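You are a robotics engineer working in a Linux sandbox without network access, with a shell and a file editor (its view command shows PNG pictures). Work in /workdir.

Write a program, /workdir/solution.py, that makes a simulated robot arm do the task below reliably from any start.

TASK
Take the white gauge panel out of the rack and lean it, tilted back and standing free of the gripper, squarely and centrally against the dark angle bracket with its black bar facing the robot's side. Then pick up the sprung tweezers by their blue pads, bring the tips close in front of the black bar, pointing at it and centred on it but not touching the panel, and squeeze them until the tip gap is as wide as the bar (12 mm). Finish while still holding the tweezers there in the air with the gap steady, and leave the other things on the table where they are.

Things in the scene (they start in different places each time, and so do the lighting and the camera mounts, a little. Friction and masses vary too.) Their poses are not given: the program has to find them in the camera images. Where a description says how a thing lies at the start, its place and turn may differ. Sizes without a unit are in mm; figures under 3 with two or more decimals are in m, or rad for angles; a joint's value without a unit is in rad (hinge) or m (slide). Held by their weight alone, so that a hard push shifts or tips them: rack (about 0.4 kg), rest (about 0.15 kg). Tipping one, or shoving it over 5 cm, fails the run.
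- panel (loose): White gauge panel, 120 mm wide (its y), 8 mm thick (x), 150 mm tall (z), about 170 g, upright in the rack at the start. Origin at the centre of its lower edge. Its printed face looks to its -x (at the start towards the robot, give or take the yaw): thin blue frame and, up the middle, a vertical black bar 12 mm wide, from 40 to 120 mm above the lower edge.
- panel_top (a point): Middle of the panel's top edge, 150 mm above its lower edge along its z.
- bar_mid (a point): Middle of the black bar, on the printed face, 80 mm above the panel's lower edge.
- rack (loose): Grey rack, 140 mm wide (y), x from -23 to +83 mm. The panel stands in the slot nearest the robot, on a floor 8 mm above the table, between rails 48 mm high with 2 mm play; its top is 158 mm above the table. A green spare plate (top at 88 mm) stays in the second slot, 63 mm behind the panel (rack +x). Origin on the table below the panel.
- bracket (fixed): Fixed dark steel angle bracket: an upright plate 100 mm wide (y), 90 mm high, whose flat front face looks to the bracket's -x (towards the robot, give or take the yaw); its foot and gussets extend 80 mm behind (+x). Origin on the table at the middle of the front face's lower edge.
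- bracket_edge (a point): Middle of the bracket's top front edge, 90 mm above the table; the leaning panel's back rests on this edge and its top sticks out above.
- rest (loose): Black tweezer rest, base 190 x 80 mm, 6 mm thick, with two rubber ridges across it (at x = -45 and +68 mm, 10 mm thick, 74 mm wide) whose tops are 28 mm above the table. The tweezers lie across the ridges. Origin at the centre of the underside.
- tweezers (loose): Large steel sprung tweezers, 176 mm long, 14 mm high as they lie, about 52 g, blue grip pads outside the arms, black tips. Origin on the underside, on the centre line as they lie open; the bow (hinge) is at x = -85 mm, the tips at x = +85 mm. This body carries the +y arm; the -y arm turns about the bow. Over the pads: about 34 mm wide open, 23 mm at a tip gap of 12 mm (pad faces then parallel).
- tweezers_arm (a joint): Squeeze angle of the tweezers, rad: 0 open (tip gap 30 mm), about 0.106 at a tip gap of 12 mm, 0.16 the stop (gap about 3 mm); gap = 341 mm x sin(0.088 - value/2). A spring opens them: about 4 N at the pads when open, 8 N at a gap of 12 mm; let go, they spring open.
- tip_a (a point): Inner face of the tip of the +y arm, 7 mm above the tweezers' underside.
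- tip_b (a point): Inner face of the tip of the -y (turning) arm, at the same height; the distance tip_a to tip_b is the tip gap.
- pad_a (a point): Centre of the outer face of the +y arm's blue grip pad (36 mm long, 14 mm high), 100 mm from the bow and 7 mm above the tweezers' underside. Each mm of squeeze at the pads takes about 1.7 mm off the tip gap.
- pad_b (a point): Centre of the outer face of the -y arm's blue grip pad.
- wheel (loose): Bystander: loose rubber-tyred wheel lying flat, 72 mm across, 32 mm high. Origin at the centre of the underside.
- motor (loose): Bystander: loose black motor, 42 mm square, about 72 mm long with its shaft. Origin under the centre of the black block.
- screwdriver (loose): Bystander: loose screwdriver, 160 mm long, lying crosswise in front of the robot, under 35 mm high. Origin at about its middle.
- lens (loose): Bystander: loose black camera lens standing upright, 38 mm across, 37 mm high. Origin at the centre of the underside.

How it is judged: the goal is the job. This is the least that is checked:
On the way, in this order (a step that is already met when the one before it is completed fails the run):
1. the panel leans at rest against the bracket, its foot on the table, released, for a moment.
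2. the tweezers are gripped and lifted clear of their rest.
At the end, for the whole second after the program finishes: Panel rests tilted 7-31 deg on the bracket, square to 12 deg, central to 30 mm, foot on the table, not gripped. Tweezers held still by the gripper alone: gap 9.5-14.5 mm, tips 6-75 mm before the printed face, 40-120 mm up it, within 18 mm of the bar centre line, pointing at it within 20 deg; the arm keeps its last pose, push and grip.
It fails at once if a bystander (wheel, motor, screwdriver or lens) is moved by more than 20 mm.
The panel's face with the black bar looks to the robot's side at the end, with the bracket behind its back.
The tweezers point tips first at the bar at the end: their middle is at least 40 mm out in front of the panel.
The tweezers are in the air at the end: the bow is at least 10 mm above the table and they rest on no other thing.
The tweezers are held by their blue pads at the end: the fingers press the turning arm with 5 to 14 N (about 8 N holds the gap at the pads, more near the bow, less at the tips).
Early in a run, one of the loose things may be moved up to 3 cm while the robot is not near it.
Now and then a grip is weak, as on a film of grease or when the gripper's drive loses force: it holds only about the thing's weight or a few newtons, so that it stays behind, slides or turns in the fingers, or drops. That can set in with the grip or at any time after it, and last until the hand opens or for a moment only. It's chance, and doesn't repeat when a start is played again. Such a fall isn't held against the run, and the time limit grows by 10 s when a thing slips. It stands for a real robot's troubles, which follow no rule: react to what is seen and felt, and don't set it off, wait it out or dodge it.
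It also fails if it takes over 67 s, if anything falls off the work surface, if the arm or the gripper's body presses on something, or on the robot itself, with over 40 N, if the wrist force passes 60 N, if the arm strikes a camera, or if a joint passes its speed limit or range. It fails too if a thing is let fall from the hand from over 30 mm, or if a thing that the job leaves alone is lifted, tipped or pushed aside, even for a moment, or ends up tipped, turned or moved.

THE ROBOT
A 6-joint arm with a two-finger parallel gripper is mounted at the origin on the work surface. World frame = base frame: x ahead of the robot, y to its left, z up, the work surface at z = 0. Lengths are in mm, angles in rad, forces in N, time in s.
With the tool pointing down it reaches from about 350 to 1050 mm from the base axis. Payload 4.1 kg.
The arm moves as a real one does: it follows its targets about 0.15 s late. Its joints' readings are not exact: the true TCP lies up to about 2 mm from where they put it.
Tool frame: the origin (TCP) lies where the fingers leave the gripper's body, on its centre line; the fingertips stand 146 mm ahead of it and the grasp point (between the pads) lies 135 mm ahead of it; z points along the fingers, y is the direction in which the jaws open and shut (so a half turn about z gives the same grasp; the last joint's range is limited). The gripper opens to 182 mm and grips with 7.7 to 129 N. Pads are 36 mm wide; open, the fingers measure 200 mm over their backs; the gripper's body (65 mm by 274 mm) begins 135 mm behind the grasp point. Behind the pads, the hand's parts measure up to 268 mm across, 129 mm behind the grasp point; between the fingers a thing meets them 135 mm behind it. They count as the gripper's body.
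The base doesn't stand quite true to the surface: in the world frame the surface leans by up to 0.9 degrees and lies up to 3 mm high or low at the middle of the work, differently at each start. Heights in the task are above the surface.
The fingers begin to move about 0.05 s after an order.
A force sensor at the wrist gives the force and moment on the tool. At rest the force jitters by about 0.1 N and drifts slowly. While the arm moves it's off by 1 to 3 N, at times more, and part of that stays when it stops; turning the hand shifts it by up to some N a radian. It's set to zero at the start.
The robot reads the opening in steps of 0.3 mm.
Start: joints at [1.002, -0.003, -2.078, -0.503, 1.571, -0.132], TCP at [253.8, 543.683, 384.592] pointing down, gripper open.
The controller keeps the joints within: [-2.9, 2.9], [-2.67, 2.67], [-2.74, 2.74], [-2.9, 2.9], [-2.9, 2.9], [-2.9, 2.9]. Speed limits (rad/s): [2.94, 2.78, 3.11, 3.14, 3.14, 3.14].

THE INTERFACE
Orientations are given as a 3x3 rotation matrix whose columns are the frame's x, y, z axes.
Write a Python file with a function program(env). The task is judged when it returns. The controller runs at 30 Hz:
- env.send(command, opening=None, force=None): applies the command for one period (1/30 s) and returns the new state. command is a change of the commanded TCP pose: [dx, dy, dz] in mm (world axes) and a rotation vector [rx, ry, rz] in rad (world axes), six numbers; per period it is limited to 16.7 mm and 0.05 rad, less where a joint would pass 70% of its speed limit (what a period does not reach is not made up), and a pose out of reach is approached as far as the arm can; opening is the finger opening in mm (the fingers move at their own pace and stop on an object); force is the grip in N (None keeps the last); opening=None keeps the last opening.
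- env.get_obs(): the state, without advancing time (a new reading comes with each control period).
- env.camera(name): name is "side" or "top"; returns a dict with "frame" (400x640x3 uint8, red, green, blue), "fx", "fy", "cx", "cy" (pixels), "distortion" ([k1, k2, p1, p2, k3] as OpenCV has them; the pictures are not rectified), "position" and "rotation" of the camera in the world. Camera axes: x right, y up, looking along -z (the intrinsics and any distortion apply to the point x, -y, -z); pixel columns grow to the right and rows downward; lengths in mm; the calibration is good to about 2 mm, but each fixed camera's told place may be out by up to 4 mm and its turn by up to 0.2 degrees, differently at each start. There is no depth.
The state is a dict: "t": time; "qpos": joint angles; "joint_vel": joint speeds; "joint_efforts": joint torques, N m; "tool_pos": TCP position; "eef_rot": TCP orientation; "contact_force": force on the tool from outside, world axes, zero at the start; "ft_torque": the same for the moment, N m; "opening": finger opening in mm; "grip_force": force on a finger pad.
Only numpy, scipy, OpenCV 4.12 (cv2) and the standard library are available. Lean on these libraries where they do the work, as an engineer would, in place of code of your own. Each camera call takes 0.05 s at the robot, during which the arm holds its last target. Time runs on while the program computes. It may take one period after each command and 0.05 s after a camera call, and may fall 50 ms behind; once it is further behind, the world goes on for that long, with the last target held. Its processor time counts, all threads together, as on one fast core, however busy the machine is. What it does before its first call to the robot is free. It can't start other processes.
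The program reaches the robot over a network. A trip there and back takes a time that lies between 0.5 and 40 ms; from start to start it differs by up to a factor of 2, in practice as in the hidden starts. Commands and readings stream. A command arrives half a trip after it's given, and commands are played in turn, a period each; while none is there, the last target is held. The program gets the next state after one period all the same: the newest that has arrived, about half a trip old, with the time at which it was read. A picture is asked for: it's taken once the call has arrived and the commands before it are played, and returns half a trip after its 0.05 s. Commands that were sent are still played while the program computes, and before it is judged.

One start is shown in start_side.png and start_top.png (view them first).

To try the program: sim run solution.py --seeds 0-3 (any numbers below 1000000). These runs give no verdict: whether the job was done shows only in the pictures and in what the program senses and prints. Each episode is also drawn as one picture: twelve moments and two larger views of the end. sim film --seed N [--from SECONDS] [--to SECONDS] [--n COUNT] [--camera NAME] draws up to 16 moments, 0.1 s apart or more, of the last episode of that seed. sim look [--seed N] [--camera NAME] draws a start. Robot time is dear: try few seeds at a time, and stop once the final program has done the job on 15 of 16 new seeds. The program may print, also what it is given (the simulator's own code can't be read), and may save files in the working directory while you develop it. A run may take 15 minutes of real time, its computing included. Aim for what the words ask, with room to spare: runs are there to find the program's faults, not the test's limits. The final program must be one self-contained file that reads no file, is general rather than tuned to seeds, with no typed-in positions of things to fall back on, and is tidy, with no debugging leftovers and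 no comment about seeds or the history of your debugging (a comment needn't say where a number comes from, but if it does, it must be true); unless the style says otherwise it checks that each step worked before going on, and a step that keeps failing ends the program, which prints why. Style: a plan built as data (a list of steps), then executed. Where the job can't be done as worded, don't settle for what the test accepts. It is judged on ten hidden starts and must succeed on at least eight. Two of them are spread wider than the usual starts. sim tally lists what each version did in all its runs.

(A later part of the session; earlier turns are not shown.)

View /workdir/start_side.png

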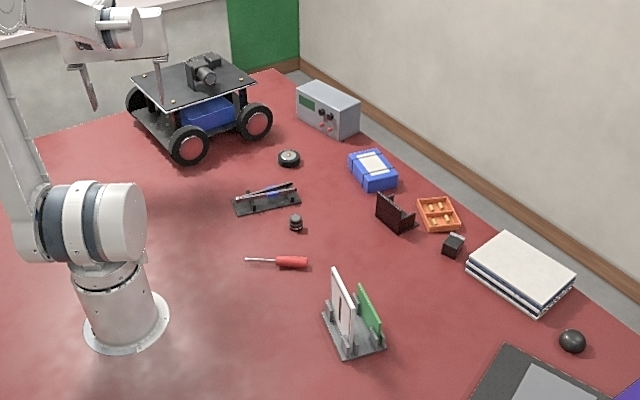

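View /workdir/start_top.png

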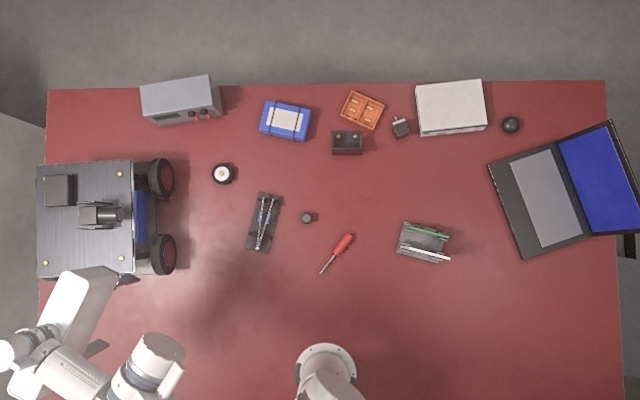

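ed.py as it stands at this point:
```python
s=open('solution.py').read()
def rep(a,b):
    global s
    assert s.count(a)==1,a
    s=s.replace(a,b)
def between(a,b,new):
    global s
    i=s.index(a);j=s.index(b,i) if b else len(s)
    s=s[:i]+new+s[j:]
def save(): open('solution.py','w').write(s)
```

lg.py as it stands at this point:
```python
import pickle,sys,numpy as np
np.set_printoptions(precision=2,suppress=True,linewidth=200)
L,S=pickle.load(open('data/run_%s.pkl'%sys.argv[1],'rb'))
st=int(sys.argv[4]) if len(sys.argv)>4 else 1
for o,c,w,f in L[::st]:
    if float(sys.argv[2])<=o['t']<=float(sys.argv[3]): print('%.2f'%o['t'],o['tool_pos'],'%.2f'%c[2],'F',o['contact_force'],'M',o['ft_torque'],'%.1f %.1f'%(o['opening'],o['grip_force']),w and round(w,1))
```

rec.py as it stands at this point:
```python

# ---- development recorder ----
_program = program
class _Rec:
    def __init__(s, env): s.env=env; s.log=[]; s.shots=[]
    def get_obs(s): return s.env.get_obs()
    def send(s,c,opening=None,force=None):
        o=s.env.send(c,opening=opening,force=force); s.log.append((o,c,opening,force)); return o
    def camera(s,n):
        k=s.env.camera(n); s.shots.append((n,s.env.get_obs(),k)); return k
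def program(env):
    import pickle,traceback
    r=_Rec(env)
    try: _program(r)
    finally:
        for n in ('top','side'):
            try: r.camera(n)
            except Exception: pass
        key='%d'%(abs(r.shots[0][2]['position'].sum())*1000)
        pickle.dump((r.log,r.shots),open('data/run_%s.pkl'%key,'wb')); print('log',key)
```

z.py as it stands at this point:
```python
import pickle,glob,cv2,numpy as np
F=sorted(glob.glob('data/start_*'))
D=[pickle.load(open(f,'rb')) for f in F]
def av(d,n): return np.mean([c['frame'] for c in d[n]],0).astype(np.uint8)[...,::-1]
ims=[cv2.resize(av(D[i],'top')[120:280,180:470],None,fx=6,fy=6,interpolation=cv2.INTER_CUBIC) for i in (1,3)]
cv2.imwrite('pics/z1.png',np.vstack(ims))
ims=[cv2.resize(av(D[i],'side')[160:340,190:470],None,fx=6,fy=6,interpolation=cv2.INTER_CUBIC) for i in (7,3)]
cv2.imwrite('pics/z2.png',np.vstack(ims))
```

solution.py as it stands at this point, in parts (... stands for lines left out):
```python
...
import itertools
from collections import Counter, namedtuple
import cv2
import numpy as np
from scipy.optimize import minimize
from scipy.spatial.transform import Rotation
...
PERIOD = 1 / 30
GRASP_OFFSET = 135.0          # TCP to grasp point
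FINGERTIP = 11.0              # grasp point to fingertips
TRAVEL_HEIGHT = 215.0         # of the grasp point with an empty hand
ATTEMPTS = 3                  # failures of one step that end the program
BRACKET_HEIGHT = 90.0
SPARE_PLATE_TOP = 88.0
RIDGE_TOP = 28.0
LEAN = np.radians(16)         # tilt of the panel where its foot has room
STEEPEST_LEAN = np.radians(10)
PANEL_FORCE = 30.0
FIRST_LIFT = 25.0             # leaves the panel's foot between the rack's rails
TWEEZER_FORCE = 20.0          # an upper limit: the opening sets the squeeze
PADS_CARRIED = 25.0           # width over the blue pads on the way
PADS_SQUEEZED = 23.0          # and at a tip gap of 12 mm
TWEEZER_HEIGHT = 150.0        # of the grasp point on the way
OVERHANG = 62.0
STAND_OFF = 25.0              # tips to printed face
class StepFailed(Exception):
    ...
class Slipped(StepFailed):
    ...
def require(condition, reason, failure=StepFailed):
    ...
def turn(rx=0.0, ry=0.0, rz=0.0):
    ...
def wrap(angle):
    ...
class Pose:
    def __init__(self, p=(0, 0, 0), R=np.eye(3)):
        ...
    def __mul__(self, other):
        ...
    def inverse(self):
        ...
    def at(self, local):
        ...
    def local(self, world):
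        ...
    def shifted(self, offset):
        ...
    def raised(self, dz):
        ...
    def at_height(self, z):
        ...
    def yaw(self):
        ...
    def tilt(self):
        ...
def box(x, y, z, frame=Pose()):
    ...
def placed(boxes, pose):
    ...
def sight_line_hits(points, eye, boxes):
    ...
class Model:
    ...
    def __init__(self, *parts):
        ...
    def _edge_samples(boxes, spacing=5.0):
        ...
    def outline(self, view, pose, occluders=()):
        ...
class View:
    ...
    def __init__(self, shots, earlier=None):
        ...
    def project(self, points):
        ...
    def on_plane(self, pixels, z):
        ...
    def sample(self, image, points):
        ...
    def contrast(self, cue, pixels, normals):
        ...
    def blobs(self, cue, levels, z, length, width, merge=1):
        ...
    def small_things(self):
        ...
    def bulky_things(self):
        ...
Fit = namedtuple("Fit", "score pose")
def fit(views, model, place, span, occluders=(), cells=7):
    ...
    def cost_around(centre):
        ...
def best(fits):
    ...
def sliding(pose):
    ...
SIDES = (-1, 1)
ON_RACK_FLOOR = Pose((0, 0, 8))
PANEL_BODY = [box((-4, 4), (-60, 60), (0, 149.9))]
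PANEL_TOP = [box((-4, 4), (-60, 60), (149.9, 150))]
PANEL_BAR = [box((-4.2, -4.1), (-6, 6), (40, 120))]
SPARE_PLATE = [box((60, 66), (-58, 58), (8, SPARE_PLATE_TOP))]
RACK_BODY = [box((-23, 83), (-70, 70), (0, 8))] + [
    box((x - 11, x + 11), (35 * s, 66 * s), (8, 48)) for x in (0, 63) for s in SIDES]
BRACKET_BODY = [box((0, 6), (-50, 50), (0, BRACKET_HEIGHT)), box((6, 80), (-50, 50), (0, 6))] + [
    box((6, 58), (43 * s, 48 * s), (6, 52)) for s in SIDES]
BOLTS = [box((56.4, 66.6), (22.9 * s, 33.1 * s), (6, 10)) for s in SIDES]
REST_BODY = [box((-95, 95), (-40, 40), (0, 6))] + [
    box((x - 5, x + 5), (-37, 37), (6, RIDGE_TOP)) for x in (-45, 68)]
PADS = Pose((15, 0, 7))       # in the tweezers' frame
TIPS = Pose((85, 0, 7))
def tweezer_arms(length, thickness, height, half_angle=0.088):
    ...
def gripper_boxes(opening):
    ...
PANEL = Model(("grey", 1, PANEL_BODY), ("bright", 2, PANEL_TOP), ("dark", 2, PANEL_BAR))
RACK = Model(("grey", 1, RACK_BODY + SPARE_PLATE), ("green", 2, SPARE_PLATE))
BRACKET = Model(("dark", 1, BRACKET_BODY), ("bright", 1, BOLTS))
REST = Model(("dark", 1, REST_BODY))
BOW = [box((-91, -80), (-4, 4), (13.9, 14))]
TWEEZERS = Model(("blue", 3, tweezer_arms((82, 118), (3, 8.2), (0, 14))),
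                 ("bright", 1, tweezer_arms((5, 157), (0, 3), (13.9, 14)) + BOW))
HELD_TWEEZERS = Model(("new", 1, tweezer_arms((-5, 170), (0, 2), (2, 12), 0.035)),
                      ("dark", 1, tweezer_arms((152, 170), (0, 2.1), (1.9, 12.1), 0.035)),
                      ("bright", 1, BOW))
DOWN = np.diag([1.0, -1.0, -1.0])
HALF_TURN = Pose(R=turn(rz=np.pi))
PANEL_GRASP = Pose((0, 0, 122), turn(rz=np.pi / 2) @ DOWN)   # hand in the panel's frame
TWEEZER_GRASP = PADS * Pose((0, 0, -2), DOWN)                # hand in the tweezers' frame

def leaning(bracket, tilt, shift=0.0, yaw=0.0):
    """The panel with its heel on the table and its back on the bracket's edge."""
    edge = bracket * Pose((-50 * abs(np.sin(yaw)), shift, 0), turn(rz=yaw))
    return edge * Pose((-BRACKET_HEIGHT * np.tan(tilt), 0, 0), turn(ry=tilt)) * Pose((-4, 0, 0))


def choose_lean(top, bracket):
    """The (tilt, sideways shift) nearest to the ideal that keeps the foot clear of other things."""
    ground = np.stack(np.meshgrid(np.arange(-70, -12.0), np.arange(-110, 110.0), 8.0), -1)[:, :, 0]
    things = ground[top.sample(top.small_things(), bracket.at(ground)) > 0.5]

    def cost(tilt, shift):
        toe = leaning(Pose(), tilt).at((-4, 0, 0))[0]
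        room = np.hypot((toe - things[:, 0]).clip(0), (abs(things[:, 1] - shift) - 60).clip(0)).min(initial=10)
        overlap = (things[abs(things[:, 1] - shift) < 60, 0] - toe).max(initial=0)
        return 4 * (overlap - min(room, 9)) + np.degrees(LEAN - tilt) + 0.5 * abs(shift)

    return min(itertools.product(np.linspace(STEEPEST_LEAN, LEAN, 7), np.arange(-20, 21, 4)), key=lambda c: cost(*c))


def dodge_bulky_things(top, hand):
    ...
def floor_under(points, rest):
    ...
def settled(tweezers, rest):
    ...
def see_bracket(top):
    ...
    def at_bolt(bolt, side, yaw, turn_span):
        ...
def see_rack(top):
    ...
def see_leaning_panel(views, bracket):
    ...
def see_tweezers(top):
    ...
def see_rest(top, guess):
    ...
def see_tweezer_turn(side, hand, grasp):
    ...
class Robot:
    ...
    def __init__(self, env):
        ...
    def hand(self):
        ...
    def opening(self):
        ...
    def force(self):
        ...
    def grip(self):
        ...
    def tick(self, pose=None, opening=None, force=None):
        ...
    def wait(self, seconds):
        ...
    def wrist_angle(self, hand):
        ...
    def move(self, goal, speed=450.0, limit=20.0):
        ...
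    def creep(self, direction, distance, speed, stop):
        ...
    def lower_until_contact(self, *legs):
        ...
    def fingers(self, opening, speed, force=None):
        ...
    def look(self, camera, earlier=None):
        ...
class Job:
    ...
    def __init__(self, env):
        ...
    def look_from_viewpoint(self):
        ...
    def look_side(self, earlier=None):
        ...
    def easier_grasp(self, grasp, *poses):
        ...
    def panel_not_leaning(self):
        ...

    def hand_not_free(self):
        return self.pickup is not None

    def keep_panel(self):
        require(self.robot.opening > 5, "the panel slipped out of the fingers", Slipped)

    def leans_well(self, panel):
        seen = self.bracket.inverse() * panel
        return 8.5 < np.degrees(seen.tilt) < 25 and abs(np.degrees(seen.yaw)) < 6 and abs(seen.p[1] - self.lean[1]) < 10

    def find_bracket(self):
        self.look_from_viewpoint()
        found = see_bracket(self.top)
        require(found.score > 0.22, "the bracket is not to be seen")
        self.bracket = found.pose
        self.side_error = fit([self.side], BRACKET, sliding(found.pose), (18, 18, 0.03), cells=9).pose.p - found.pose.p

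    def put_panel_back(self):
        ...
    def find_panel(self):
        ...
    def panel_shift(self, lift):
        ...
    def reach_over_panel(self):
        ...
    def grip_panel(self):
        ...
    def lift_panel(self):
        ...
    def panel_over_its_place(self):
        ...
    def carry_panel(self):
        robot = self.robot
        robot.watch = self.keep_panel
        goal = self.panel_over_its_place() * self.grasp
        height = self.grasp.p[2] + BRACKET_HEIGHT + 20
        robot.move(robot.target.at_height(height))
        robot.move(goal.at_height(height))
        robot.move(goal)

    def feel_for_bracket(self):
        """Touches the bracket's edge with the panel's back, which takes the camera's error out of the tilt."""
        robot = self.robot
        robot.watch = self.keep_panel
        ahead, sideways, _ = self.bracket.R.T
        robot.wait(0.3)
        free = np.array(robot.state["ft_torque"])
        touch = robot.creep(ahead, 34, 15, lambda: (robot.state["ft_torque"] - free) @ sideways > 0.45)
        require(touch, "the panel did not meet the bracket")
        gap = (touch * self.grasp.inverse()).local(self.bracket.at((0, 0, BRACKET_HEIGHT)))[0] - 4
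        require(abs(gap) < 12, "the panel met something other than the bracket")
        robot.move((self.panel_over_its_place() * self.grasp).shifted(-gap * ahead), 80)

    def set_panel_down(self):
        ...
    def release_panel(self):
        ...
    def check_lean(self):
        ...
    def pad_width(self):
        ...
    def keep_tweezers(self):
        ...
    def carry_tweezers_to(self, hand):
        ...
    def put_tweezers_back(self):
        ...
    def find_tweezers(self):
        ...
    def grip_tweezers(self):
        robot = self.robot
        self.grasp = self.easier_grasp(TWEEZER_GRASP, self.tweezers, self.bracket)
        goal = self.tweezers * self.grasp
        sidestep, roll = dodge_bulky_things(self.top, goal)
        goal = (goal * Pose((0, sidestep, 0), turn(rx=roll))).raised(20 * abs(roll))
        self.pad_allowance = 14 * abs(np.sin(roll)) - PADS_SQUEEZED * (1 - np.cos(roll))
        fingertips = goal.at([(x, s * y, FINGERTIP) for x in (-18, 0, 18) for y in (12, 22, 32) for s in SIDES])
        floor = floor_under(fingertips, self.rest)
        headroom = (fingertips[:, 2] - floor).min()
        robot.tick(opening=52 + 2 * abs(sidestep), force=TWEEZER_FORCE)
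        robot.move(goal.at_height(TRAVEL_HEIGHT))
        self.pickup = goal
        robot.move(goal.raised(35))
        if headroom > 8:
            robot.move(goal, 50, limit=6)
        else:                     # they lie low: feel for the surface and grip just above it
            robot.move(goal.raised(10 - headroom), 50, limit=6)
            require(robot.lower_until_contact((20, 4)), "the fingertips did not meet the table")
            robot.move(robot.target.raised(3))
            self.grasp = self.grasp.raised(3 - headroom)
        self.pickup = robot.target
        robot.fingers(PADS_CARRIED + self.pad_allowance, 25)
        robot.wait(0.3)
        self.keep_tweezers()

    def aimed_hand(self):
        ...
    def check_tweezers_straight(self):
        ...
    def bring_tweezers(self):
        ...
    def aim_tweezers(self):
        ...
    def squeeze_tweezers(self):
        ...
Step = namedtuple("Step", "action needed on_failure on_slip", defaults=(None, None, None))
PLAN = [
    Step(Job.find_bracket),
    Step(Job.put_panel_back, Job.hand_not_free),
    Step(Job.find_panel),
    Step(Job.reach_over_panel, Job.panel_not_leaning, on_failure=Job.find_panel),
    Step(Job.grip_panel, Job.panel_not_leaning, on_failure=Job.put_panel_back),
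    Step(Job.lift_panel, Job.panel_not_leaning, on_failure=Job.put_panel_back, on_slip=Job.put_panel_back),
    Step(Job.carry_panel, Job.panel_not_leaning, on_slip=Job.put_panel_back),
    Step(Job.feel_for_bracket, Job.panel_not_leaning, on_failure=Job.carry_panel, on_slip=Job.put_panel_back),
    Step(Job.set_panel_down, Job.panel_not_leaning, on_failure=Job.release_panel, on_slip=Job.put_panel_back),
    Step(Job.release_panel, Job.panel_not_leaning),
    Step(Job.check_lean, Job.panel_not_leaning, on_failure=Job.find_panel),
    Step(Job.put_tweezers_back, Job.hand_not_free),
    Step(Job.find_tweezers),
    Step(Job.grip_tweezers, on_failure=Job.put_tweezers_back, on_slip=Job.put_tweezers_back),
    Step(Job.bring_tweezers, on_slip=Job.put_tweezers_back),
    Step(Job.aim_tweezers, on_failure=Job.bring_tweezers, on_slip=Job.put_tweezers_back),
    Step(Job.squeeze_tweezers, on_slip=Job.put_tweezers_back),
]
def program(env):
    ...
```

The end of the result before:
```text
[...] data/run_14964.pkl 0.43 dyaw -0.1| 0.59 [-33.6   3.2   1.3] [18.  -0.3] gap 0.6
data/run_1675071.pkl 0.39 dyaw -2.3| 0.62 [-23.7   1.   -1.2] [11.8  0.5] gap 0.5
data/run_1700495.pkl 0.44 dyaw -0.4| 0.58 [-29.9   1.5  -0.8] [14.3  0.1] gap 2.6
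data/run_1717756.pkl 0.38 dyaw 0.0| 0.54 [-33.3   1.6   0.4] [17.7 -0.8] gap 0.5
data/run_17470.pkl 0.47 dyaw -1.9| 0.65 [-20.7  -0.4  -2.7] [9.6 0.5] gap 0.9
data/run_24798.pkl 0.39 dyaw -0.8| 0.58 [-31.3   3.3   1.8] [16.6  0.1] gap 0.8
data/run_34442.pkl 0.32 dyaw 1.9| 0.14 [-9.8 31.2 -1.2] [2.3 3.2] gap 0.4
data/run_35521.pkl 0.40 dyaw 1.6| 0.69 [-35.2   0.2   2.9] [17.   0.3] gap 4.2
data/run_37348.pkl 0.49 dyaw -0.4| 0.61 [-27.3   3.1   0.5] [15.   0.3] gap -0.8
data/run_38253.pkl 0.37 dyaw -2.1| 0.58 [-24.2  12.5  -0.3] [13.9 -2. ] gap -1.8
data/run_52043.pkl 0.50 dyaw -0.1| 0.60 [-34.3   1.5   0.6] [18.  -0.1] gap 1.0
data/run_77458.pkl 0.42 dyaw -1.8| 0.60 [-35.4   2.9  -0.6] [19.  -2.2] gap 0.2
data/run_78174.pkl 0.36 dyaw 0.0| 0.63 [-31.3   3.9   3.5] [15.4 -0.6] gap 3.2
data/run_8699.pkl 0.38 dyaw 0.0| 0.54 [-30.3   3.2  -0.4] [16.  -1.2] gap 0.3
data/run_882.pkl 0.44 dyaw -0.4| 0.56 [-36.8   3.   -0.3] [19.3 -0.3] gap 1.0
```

```bash
cd /workdir; python3 - <<'E'
from ed import rep,between,save
between('    def leans_well','    def find_bracket','''    def leans_well(self, panel):
        seen = self.bracket.inverse() * panel
        return (8 < np.degrees(seen.tilt) < 25 and abs(np.degrees(seen.yaw)) < 6
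                and abs(seen.p[1] - self.lean[1]) < 10 and abs(edge_gap(panel, self.bracket)) < 9)

''')
rep('''def choose_lean''','''def edge_gap(panel, bracket):
    """From the panel's back to the bracket's edge."""
    return panel.local(bracket.at((0, 0, BRACKET_HEIGHT)))[0] - 4


def choose_lean''')
rep("gap = (touch * self.grasp.inverse()).local(self.bracket.at((0, 0, BRACKET_HEIGHT)))[0] - 4","gap = edge_gap(touch * self.grasp.inverse(), self.bracket)")
rep("abs(gap) < 12","abs(gap) < 16")
rep("goal = self.panel_over_its_place() * self.grasp\n","goal = (self.panel_over_its_place() * self.grasp).shifted(-5 * self.bracket.R[:, 0])\n")
rep("ahead, 34, 15","ahead, 40, 18")
save()
E
cat > inj_drop.py <<'E'
def _inject(step,delay,widen):
    i=[s.action for s in PLAN].index(step);st={'n':0}
    tick=Robot.tick
    def t(self,pose=None,opening=None,force=None):
        import sys
        f=sys._getframe();inside=False
        while f:
            inside|=f.f_code is step.__code__;f=f.f_back
        if inside: st['n']+=1
        k=st['n']-delay
        if k==0: st['w']=self.opening;opening=self.opening+widen;print('inject',self.state['t'],self.hand.p.round())
        if 0<k<8 :
            w,self.watch=self.watch,None
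            tick(self,pose,(0 if st['w']<12 else st['w']) if k==7 else None,force);self.watch=w
            return
        tick(self,pose,opening,force)
    Robot.tick=t
E
mk(){ cat solution.py dbg.py inj_drop.py > $1; echo "$2" >> $1; cat rec.py >> $1; }
mk dA.py "_inject(Job.feel_for_bracket,5,4)"
mk dB.py "_inject(Job.bring_tweezers,45,16)"
mk dC.py "
_g=Job.grip_tweezers
def grip_tweezers(self):
    global TWEEZER_GRASP
    G=TWEEZER_GRASP
    if not hasattr(self,'once'):
        self.once=1;TWEEZER_GRASP=PADS*Pose((0,0,3),turn(ry=.45))*Pose(R=DOWN);_g(self);TWEEZER_GRASP=G;self.grasp=G
        self.robot.move(self.robot.target.raised(70));self.pickup=self.tweezers*G;self.robot.move(self.pickup.raised(100))
    else:_g(self)
PLAN=[s._replace(action=grip_tweezers) if s.action is _g else s for s in PLAN]"
mk dD.py "
OVERHANG=20
_p=Job.grip_panel
def grip_panel(self):
    self.panel=self.panel*Pose((-9,0,0));_p(self);print('grip offset',self.panel.local(self.robot.target.p).round(1))
PLAN=[s._replace(action=grip_panel) if s.action is _p else s for s in PLAN]"
(sim run dA.py --seeds 3 >oA & sim run dB.py --seeds 4 >oB & sim run dC.py --seeds 5 >oC & sim run dD.py --seeds 10 >oD & wait); cat oA oB oC oD | grep -v printed
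```

```text
seed 3: ran (27.68 s, 0.74 s of it while the program computed)
  peaks (forces smoothed over 0.04 s; joint_speed as a share of its limit): {'wrist_N': 3.53, 'joint_speed': 0.37}
    choose_lean (16, 0)
    inject 10.3667 [ 669. -121.  175.]
    10.7 s, feel_for_bracket: the panel slipped out of the fingers
    lean 0.58 tilt 13.0 yaw -0.5 y 1.3
    dodge_bulky_things [0. 0.]
    see_tweezer_turn 0.57 0.3
    see_tweezer_turn 0.62 -0.1
    Done: the panel leans at 13 deg, and the tweezers' pads are held 23.0 mm wide with 7.8 N.
    log 73964
seed 3 drawn, picture: /workdir/pics/film_54_3.png
1 run
seed 4: ran (43.51 s, 1.23 s of it while the program computed)
  peaks (forces smoothed over 0.04 s; joint_speed as a share of its limit): {'wrist_N': 29.9, 'joint_speed': 0.46}
    choose_lean (16, 0)
    lean 0.60 tilt 14.9 yaw -0.3 y 1.6
    dodge_bulky_things [0. 0.]
    inject 28.025 [441. 168. 153.]
    28.3 s, bring_tweezers: the tweezers slipped out of the fingers
    dodge_bulky_things [0. 0.]
    see_tweezer_turn 0.38 2.3
    see_tweezer_turn 0.41 1.9
    Done: the panel leans at 15 deg, and the tweezers' pads are held 23.0 mm wide with 8.1 N.
    log 13336
seed 4 drawn, picture: /workdir/pics/film_52_4.png
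1 run
seed 5: ran (47.46 s, 1.27 s of it while the program computed)
  peaks (forces smoothed over 0.04 s; joint_speed as a share of its limit): {'wrist_N': 8.51, 'joint_speed': 0.46}
    choose_lean (16, 0)
    lean 0.60 tilt 15.9 yaw -0.5 y 0.7
    dodge_bulky_things [0. 0.]
    see_tweezer_turn 0.59 -24.7
    29.5 s, bring_tweezers: the tweezers have turned in the fingers
    see_tweezer_turn 0.58 -25.1
    dodge_bulky_things [0. 0.]
    see_tweezer_turn 0.46 -0.2
    see_tweezer_turn 0.55 0.2
    Done: the panel leans at 16 deg, and the tweezers' pads are held 23.0 mm wide with 8.0 N.
    log 52043
seed 5 drawn, picture: /workdir/pics/film_53_5.png
1 run
seed 10: ran (33.1 s, 0.82 s of it while the program computed)
  peaks (forces smoothed over 0.04 s; joint_speed as a share of its limit): {'wrist_N': 12.21, 'joint_speed': 0.43}
    choose_lean (16, 12)
    grip offset [  0.   0. 122.]
    lean 0.58 tilt 15.9 yaw -0.2 y 14.4
    dodge_bulky_things [18.    0.22]
    see_tweezer_turn 0.35 -0.0
    see_tweezer_turn 0.45 0.9
    Done: the panel leans at 16 deg, and the tweezers' pads are held 23.1 mm wide with 8.8 N.
    log 38253
seed 10 drawn, picture: /workdir/pics/film_55_10.png
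1 run
```

```bash
cd /workdir; python3 lg.py 38253 6.0 8.3 2; python3 lg.py 13336 35.5 38 3 | cut -c1-90
```

View /workdir/pics/film_52_4.png

```text
6.06 [ 406.01 -328.97  263.63] 0.00 F [ 0.6  -0.   -0.21] M [ 0.01  0.   -0.03] 28.2 0.0 None
6.12 [ 406.14 -329.11  263.82] 0.00 F [ 0.29  0.02 -0.54] M [ 0.04  0.02 -0.02] 27.9 0.0 None
6.19 [ 406.61 -329.63  264.56] 0.00 F [ 0.34 -0.81 -0.33] M [ 0.01 -0.   -0.02] 27.9 0.0 28.0
6.26 [ 406.98 -330.03  265.16] 0.00 F [ 0.34 -0.07 -0.26] M [ 0.01 -0.01 -0.01] 27.9 0.0 26.0
6.33 [ 407.15 -330.22  265.45] 0.00 F [ 0.56 -0.19 -0.08] M [ 0.02  0.01 -0.01] 26.6 0.0 24.0
6.39 [ 407.2  -330.27  265.54] 0.00 F [ 0.34  0.17 -0.09] M [ 0.03 -0.   -0.02] 24.6 0.0 22.0
6.46 [ 407.22 -330.3   265.58] 0.00 F [0.37 0.01 0.21] M [ 0.02 -0.03 -0.02] 22.6 0.0 20.0
6.53 [ 407.24 -330.32  265.61] 0.00 F [0.39 0.1  0.1 ] M [ 0.03  0.01 -0.01] 20.7 0.0 18.0
6.59 [ 407.26 -330.34  265.64] 0.00 F [0.25 0.14 0.03] M [ 0.03  0.01 -0.01] 18.7 0.0 16.0
6.66 [ 407.28 -330.36  265.67] 0.00 F [ 0.31 -0.05 -0.21] M [ 0.03 -0.   -0.02] 16.7 0.0 14.0
6.72 [ 407.29 -330.38  265.69] 0.00 F [ 0.47  0.1  -0.09] M [ 0.03  0.01 -0.02] 14.8 0.0 12.0
6.79 [ 407.3  -330.38  265.7 ] 0.00 F [ 0.41  0.06 -0.12] M [ 0.03  0.01 -0.01] 12.8 0.0 10.0
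6.86 [ 407.32 -330.4   265.73] 0.00 F [0.87 0.12 0.19] M [ 0.03 -0.13  0.  ] 10.8 0.2 8.0
6.92 [ 407.4  -330.41  265.8 ] 0.00 F [ 5.45 -0.32 -1.7 ] M [-0.33 -1.67 -0.02] 8.9 14.7 6.0
6.99 [ 407.39 -330.47  265.83] 0.00 F [ 1.3  -0.13  0.17] M [ 0.02 -0.36  0.  ] 7.9 29.9 0
7.06 [ 407.39 -330.47  265.84] 0.00 F [ 1.4  -0.07  0.15] M [ 0.04 -0.35 -0.  ] 7.9 29.9 None
7.12 [ 407.39 -330.47  265.83] 0.00 F [1.34 0.05 0.03] M [ 0.04 -0.34  0.  ] 7.9 29.9 None
7.19 [ 407.39 -330.47  265.84] 0.00 F [ 1.27  0.05 -0.02] M [ 0.03 -0.34  0.  ] 7.9 29.9 None
7.26 [ 407.39 -330.47  265.84] 0.46 F [ 1.28 -0.04 -0.08] M [ 0.03 -0.34 -0.  ] 7.9 29.9 None
7.33 [ 407.37 -330.45  265.85] 1.02 F [ 1.95 -0.67 -1.3 ] M [-0.15 -0.42 -0.01] 7.9 29.9 None
7.39 [ 407.1  -330.16  265.93] 1.49 F [ 1.47 -0.6  -3.42] M [-0.26 -0.43 -0.04] 7.9 29.9 None
7.46 [ 406.98 -330.01  267.11] 1.81 F [ 2.1  -0.03 -3.55] M [-0.13 -0.56 -0.03] 7.9 29.9 None
7.53 [ 407.03 -330.08  269.64] 1.96 F [ 0.83 -0.41 -2.28] M [-0.05 -0.32 -0.01] 7.9 29.9 None
7.59 [ 407.12 -330.19  273.13] 1.91 F [ 0.28  0.56 -1.93] M [ 0.03 -0.01 -0.01] 7.9 29.9 None
7.66 [ 407.23 -330.31  277.18] 1.67 F [ 0.84 -0.61 -2.03] M [ 0.02  0.01 -0.02] 7.9 29.9 None
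7.72 [ 407.34 -330.43  281.35] 1.27 F [ 0.32 -0.71 -1.38] M [ 0.02  0.01 -0.01] 7.9 29.9 None
7.79 [ 407.44 -330.54  285.16] 0.75 F [ 0.41 -0.   -1.74] M [ 0.01 -0.   -0.02] 7.9 29.9 None
7.86 [ 407.51 -330.61  288.21] 0.15 F [ 0.45 -0.35 -1.09] M [ 0.02 -0.   -0.01] 7.9 29.9 None
7.92 [ 407.54 -330.65  290.23] 0.00 F [ 0.4  -0.76 -1.15] M [ 0.03  0.01 -0.01] 7.9 29.9 None
7.99 [ 407.51 -330.61  291.07] 0.00 F [ 0.62 -0.5  -1.23] M [ 0.03  0.01 -0.01] 7.9 29.9 None
8.06 [ 407.4  -330.49  290.99] 0.00 F [ 0.21 -0.32 -1.83] M [ 0.03  0.   -0.01] 7.9 29.9 None
8.25 [ 407.28 -330.36  290.76] 0.92 F [ 0.26 -0.21 -1.6 ] M [ 0.02  0.01 -0.02] 7.9 29.9 None
35.53 [438.84 107.86 154.16] -0.13 F [ 0.07  0.56 -0.04] M [ 0.04  0.01 -0.01] 52.2 0.0 No
35.63 [438.87 107.86 153.77] -0.13 F [0.12 0.95 0.28] M [ 0.04  0.01 -0.  ] 52.2 0.0 None
35.73 [438.88 107.86 153.38] -0.13 F [0.78 0.81 0.24] M [ 0.04 -0.06 -0.01] 52.2 0.0 None
35.83 [438.14 107.81 152.58] -0.13 F [0.02 1.03 0.12] M [ 0.04  0.02 -0.  ] 52.2 0.0 None
35.93 [438.04 107.8  152.12] -0.13 F [ 0.21  0.64 -0.05] M [ 0.04  0.01 -0.  ] 52.2 0.0 No
36.03 [438.07 107.81 151.75] -0.13 F [ 0.66  0.89 -0.02] M [ 0.05  0.   -0.01] 52.2 0.0 No
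36.13 [438.09 107.81 151.36] -0.13 F [0.15 1.09 0.09] M [ 0.04  0.01 -0.01] 52.2 0.0 None
36.23 [438.12 107.81 150.97] -0.13 F [ 0.61  1.35 -0.25] M [ 0.04 -0.   -0.01] 52.2 0.0 No
36.33 [438.14 107.81 150.59] -0.13 F [0.4  1.07 0.  ] M [ 0.05 -0.01 -0.01] 52.2 0.0 None
36.43 [438.16 107.81 150.2 ] -0.13 F [0.43 0.83 0.06] M [ 0.03 -0.   -0.01] 52.2 0.0 None
36.53 [438.18 107.81 149.81] -0.13 F [0.1  0.95 0.19] M [ 0.04 -0.   -0.01] 52.2 0.0 None
36.63 [438.21 107.81 149.43] -0.13 F [-0.45  0.68  2.26] M [-0.02  0.28 -0.03] 52.2 1.1 No
36.73 [438.26 107.82 149.21] 0.75 F [-13.93   0.9   23.83] M [-0.56  4.52 -0.43] 52.2 11.9
36.83 [438.26 107.82 149.19] 0.00 F [-15.31   1.17  25.52] M [-0.54  4.9  -0.48] 52.2 12.9
36.93 [438.64 107.85 150.31] 0.00 F [0.74 0.95 0.13] M [ 0.06 -0.04 -0.  ] 51.2 0.0 48.9
37.03 [438.25 107.82 150.82] 0.00 F [ 0.45  1.05 -0.35] M [ 0.04  0.01 -0.  ] 48.9 0.0 46.
37.13 [438.17 107.81 151.46] 0.00 F [ 0.37  0.61 -0.69] M [ 0.04 -0.   -0.01] 46.2 0.0 43.
37.23 [438.16 107.81 151.87] 0.00 F [ 0.02  0.88 -0.48] M [ 0.04 -0.   -0.01] 44.0 0.0 41.
37.33 [438.13 107.81 152.08] 0.00 F [ 0.3   0.99 -0.13] M [ 0.04 -0.   -0.01] 41.3 0.0 39.
37.43 [438.11 107.81 152.18] 0.00 F [ 0.07  1.12 -0.39] M [ 0.04 -0.01 -0.01] 39.0 0.0 36.
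37.53 [438.1  107.81 152.23] 0.00 F [ 0.41  0.95 -0.3 ] M [ 0.04 -0.   -0.01] 36.4 0.0 34.
37.63 [438.08 107.81 152.25] 0.00 F [ 0.35  0.86 -0.81] M [ 0.03 -0.01 -0.01] 34.1 4.0 31.
37.73 [438.07 107.81 152.25] 0.00 F [ 0.44  1.27 -0.42] M [ 0.09 -0.03 -0.  ] 31.8 4.7 29.
37.83 [438.06 107.81 152.25] 0.00 F [ 0.36  1.01 -0.44] M [ 0.09 -0.03 -0.  ] 29.2 5.4 26.
37.93 [438.06 107.81 152.25] 0.00 F [ 0.44  0.97 -0.62] M [ 0.1  -0.04 -0.  ] 26.9 6.2 Non
```

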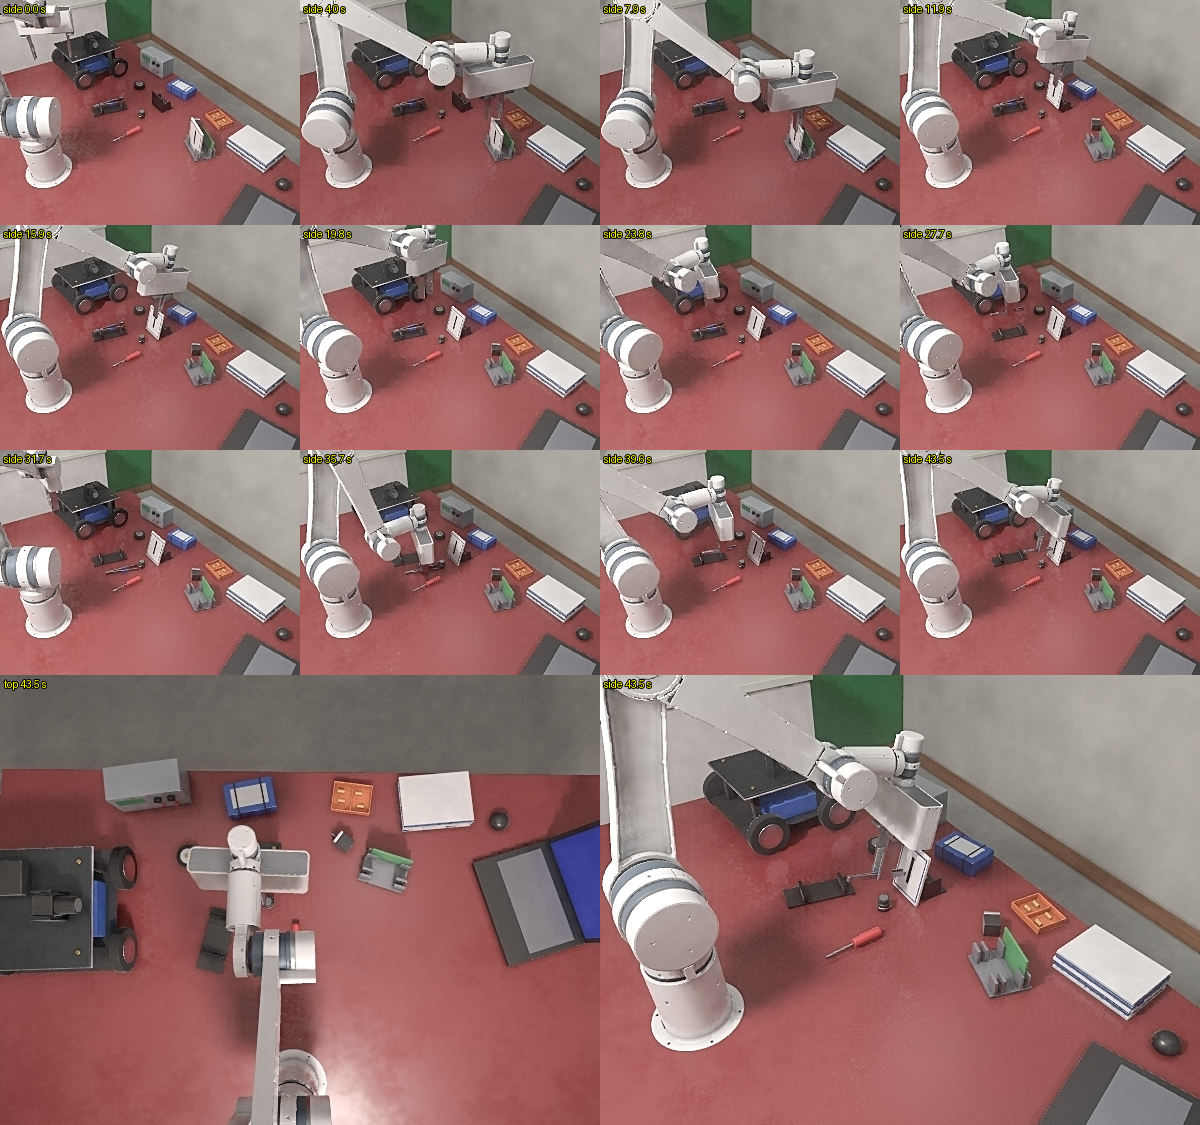

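```bash
cd /workdir; sed -i 's/lower_until_contact((20, 4))/lower_until_contact((20, 3))/' solution.py
mk(){ cat solution.py dbg.py inj_drop.py > $1; echo "$2" >> $1; cat rec.py >> $1; }
mk dA.py "_inject(Job.carry_panel,22,4)"; mk dB.py "_inject(Job.carry_panel,36,4)"; mk dC.py "_inject(Job.carry_panel,48,4)"
mk dD.py "
_p=Job.grip_panel
def grip_panel(self):
    self.panel=self.panel*Pose((10,0,0));_p(self);print('grip offset',self.panel.local(self.robot.target.p).round(1));self.robot.wait(.3);raise SystemExit
PLAN=[s._replace(action=grip_panel) if s.action is _p else s for s in PLAN]"
(sim run dA.py --seeds 3-4 >oA & sim run dB.py --seeds 5-6 >oB & sim run dC.py --seeds 7-8 >oC & sim run dD.py --seeds 10 >oD & wait); cat oA oB oC oD | grep -v -e printed -e drawn -e ' lean' -e find_panel
cat > ends.py <<'E'
import pickle,sys,cv2,numpy as np
ims=[]
for k in sys.argv[1:]:
    L,S=pickle.load(open('data/run_%s.pkl'%k,'rb'))
    ims.append(np.vstack([S[-2][2]['frame'][100:290,180:490],S[-1][2]['frame'][160:380,190:500]])[...,::-1])
ims+=[ims[0]*0]*3
cv2.imwrite('pics/z1.png',cv2.resize(np.vstack([np.hstack(ims[i*3:i*3+3]) for i in range((len(sys.argv)+1)//3)]),None,fx=2,fy=2,interpolation=cv2.INTER_CUBIC))
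E
python3 ends.py $(cat oA oB oC | awk '/ log /{print $2}')
```

View /workdir/pics/z1.png

```text
seed 3: ran (17.93 s, 0.62 s of it while the program computed)
  peaks (forces smoothed over 0.04 s; joint_speed as a share of its limit): {'wrist_N': 4.0, 'joint_speed': 0.37}
    choose_lean (16, 0)
    inject 9.0667 [ 529. -296.  235.]
    9.4 s, carry_panel: the panel slipped out of the fingers
    10.1 s, put_panel_back: the arm cannot follow the path
    log 73964
seed 4: ran (18.21 s, 0.76 s of it while the program computed)
  peaks (forces smoothed over 0.04 s; joint_speed as a share of its limit): {'wrist_N': 3.55, 'joint_speed': 0.3}
    choose_lean (16, 0)
    inject 9.4333 [ 611. -260.  233.]
    9.8 s, carry_panel: the panel slipped out of the fingers
    10.4 s, put_panel_back: the arm cannot follow the path
    log 13336
2 run
seed 5: ran (17.5 s, 0.68 s of it while the program computed)
  peaks (forces smoothed over 0.04 s; joint_speed as a share of its limit): {'wrist_N': 3.86, 'joint_speed': 0.32}
    choose_lean (16, 0)
    inject 9.7083 [519. -85. 234.]
    10.1 s, carry_panel: the panel slipped out of the fingers
    log 52043
seed 6: ran (45.78 s, 0.82 s of it while the program computed)
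  peaks (forces smoothed over 0.04 s; joint_speed as a share of its limit): {'wrist_N': 10.08, 'joint_speed': 0.45}
    choose_lean (16, 0)
    inject 9.5333 [575. -32. 235.]
    9.9 s, carry_panel: the panel slipped out of the fingers
    dodge_bulky_things [12.  0.]
    see_tweezer_turn 0.51 1.2
    see_tweezer_turn 0.47 0.9
    log 14964
2 run
seed 7: ran (47.78 s, 1.02 s of it while the program computed)
  peaks (forces smoothed over 0.04 s; joint_speed as a share of its limit): {'wrist_N': 43.35, 'joint_speed': 0.44}
    choose_lean (16, 0)
    inject 10.075 [627. -49. 235.]
    10.4 s, carry_panel: the panel slipped out of the fingers
    dodge_bulky_things [0. 0.]
    see_tweezer_turn 0.55 0.6
    see_tweezer_turn 0.49 0.6
    log 78174
seed 8: ran (41.19 s, 0.89 s of it while the program computed)
  peaks (forces smoothed over 0.04 s; joint_speed as a share of its limit): {'wrist_N': 5.78, 'joint_speed': 0.38}
    choose_lean (16, 0)
    7.6 s, lift_panel: the panel did not rise with the hand
    choose_lean (16, 0)
    inject 21.975 [604. -87. 219.]
    24.6 s, feel_for_bracket: the panel did not meet the bracket
    24.8 s, carry_panel: the panel slipped out of the fingers
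    dodge_bulky_things [0. 0.]
    see_tweezer_turn 0.37 0.3
    see_tweezer_turn 0.39 1.6
    log 24798
2 run
seed 10: stopped at 8.06 s: the program stopped with an error, or used up its computing time (8.06 s, 0.21 s of it while the program computed)
  peaks (forces smoothed over 0.04 s; joint_speed as a share of its limit): {'wrist_N': 11.74, 'joint_speed': 0.41}
    choose_lean (16, 12)
    grip offset [ -2.4   0.  122. ]
    log 38253
1 run
```

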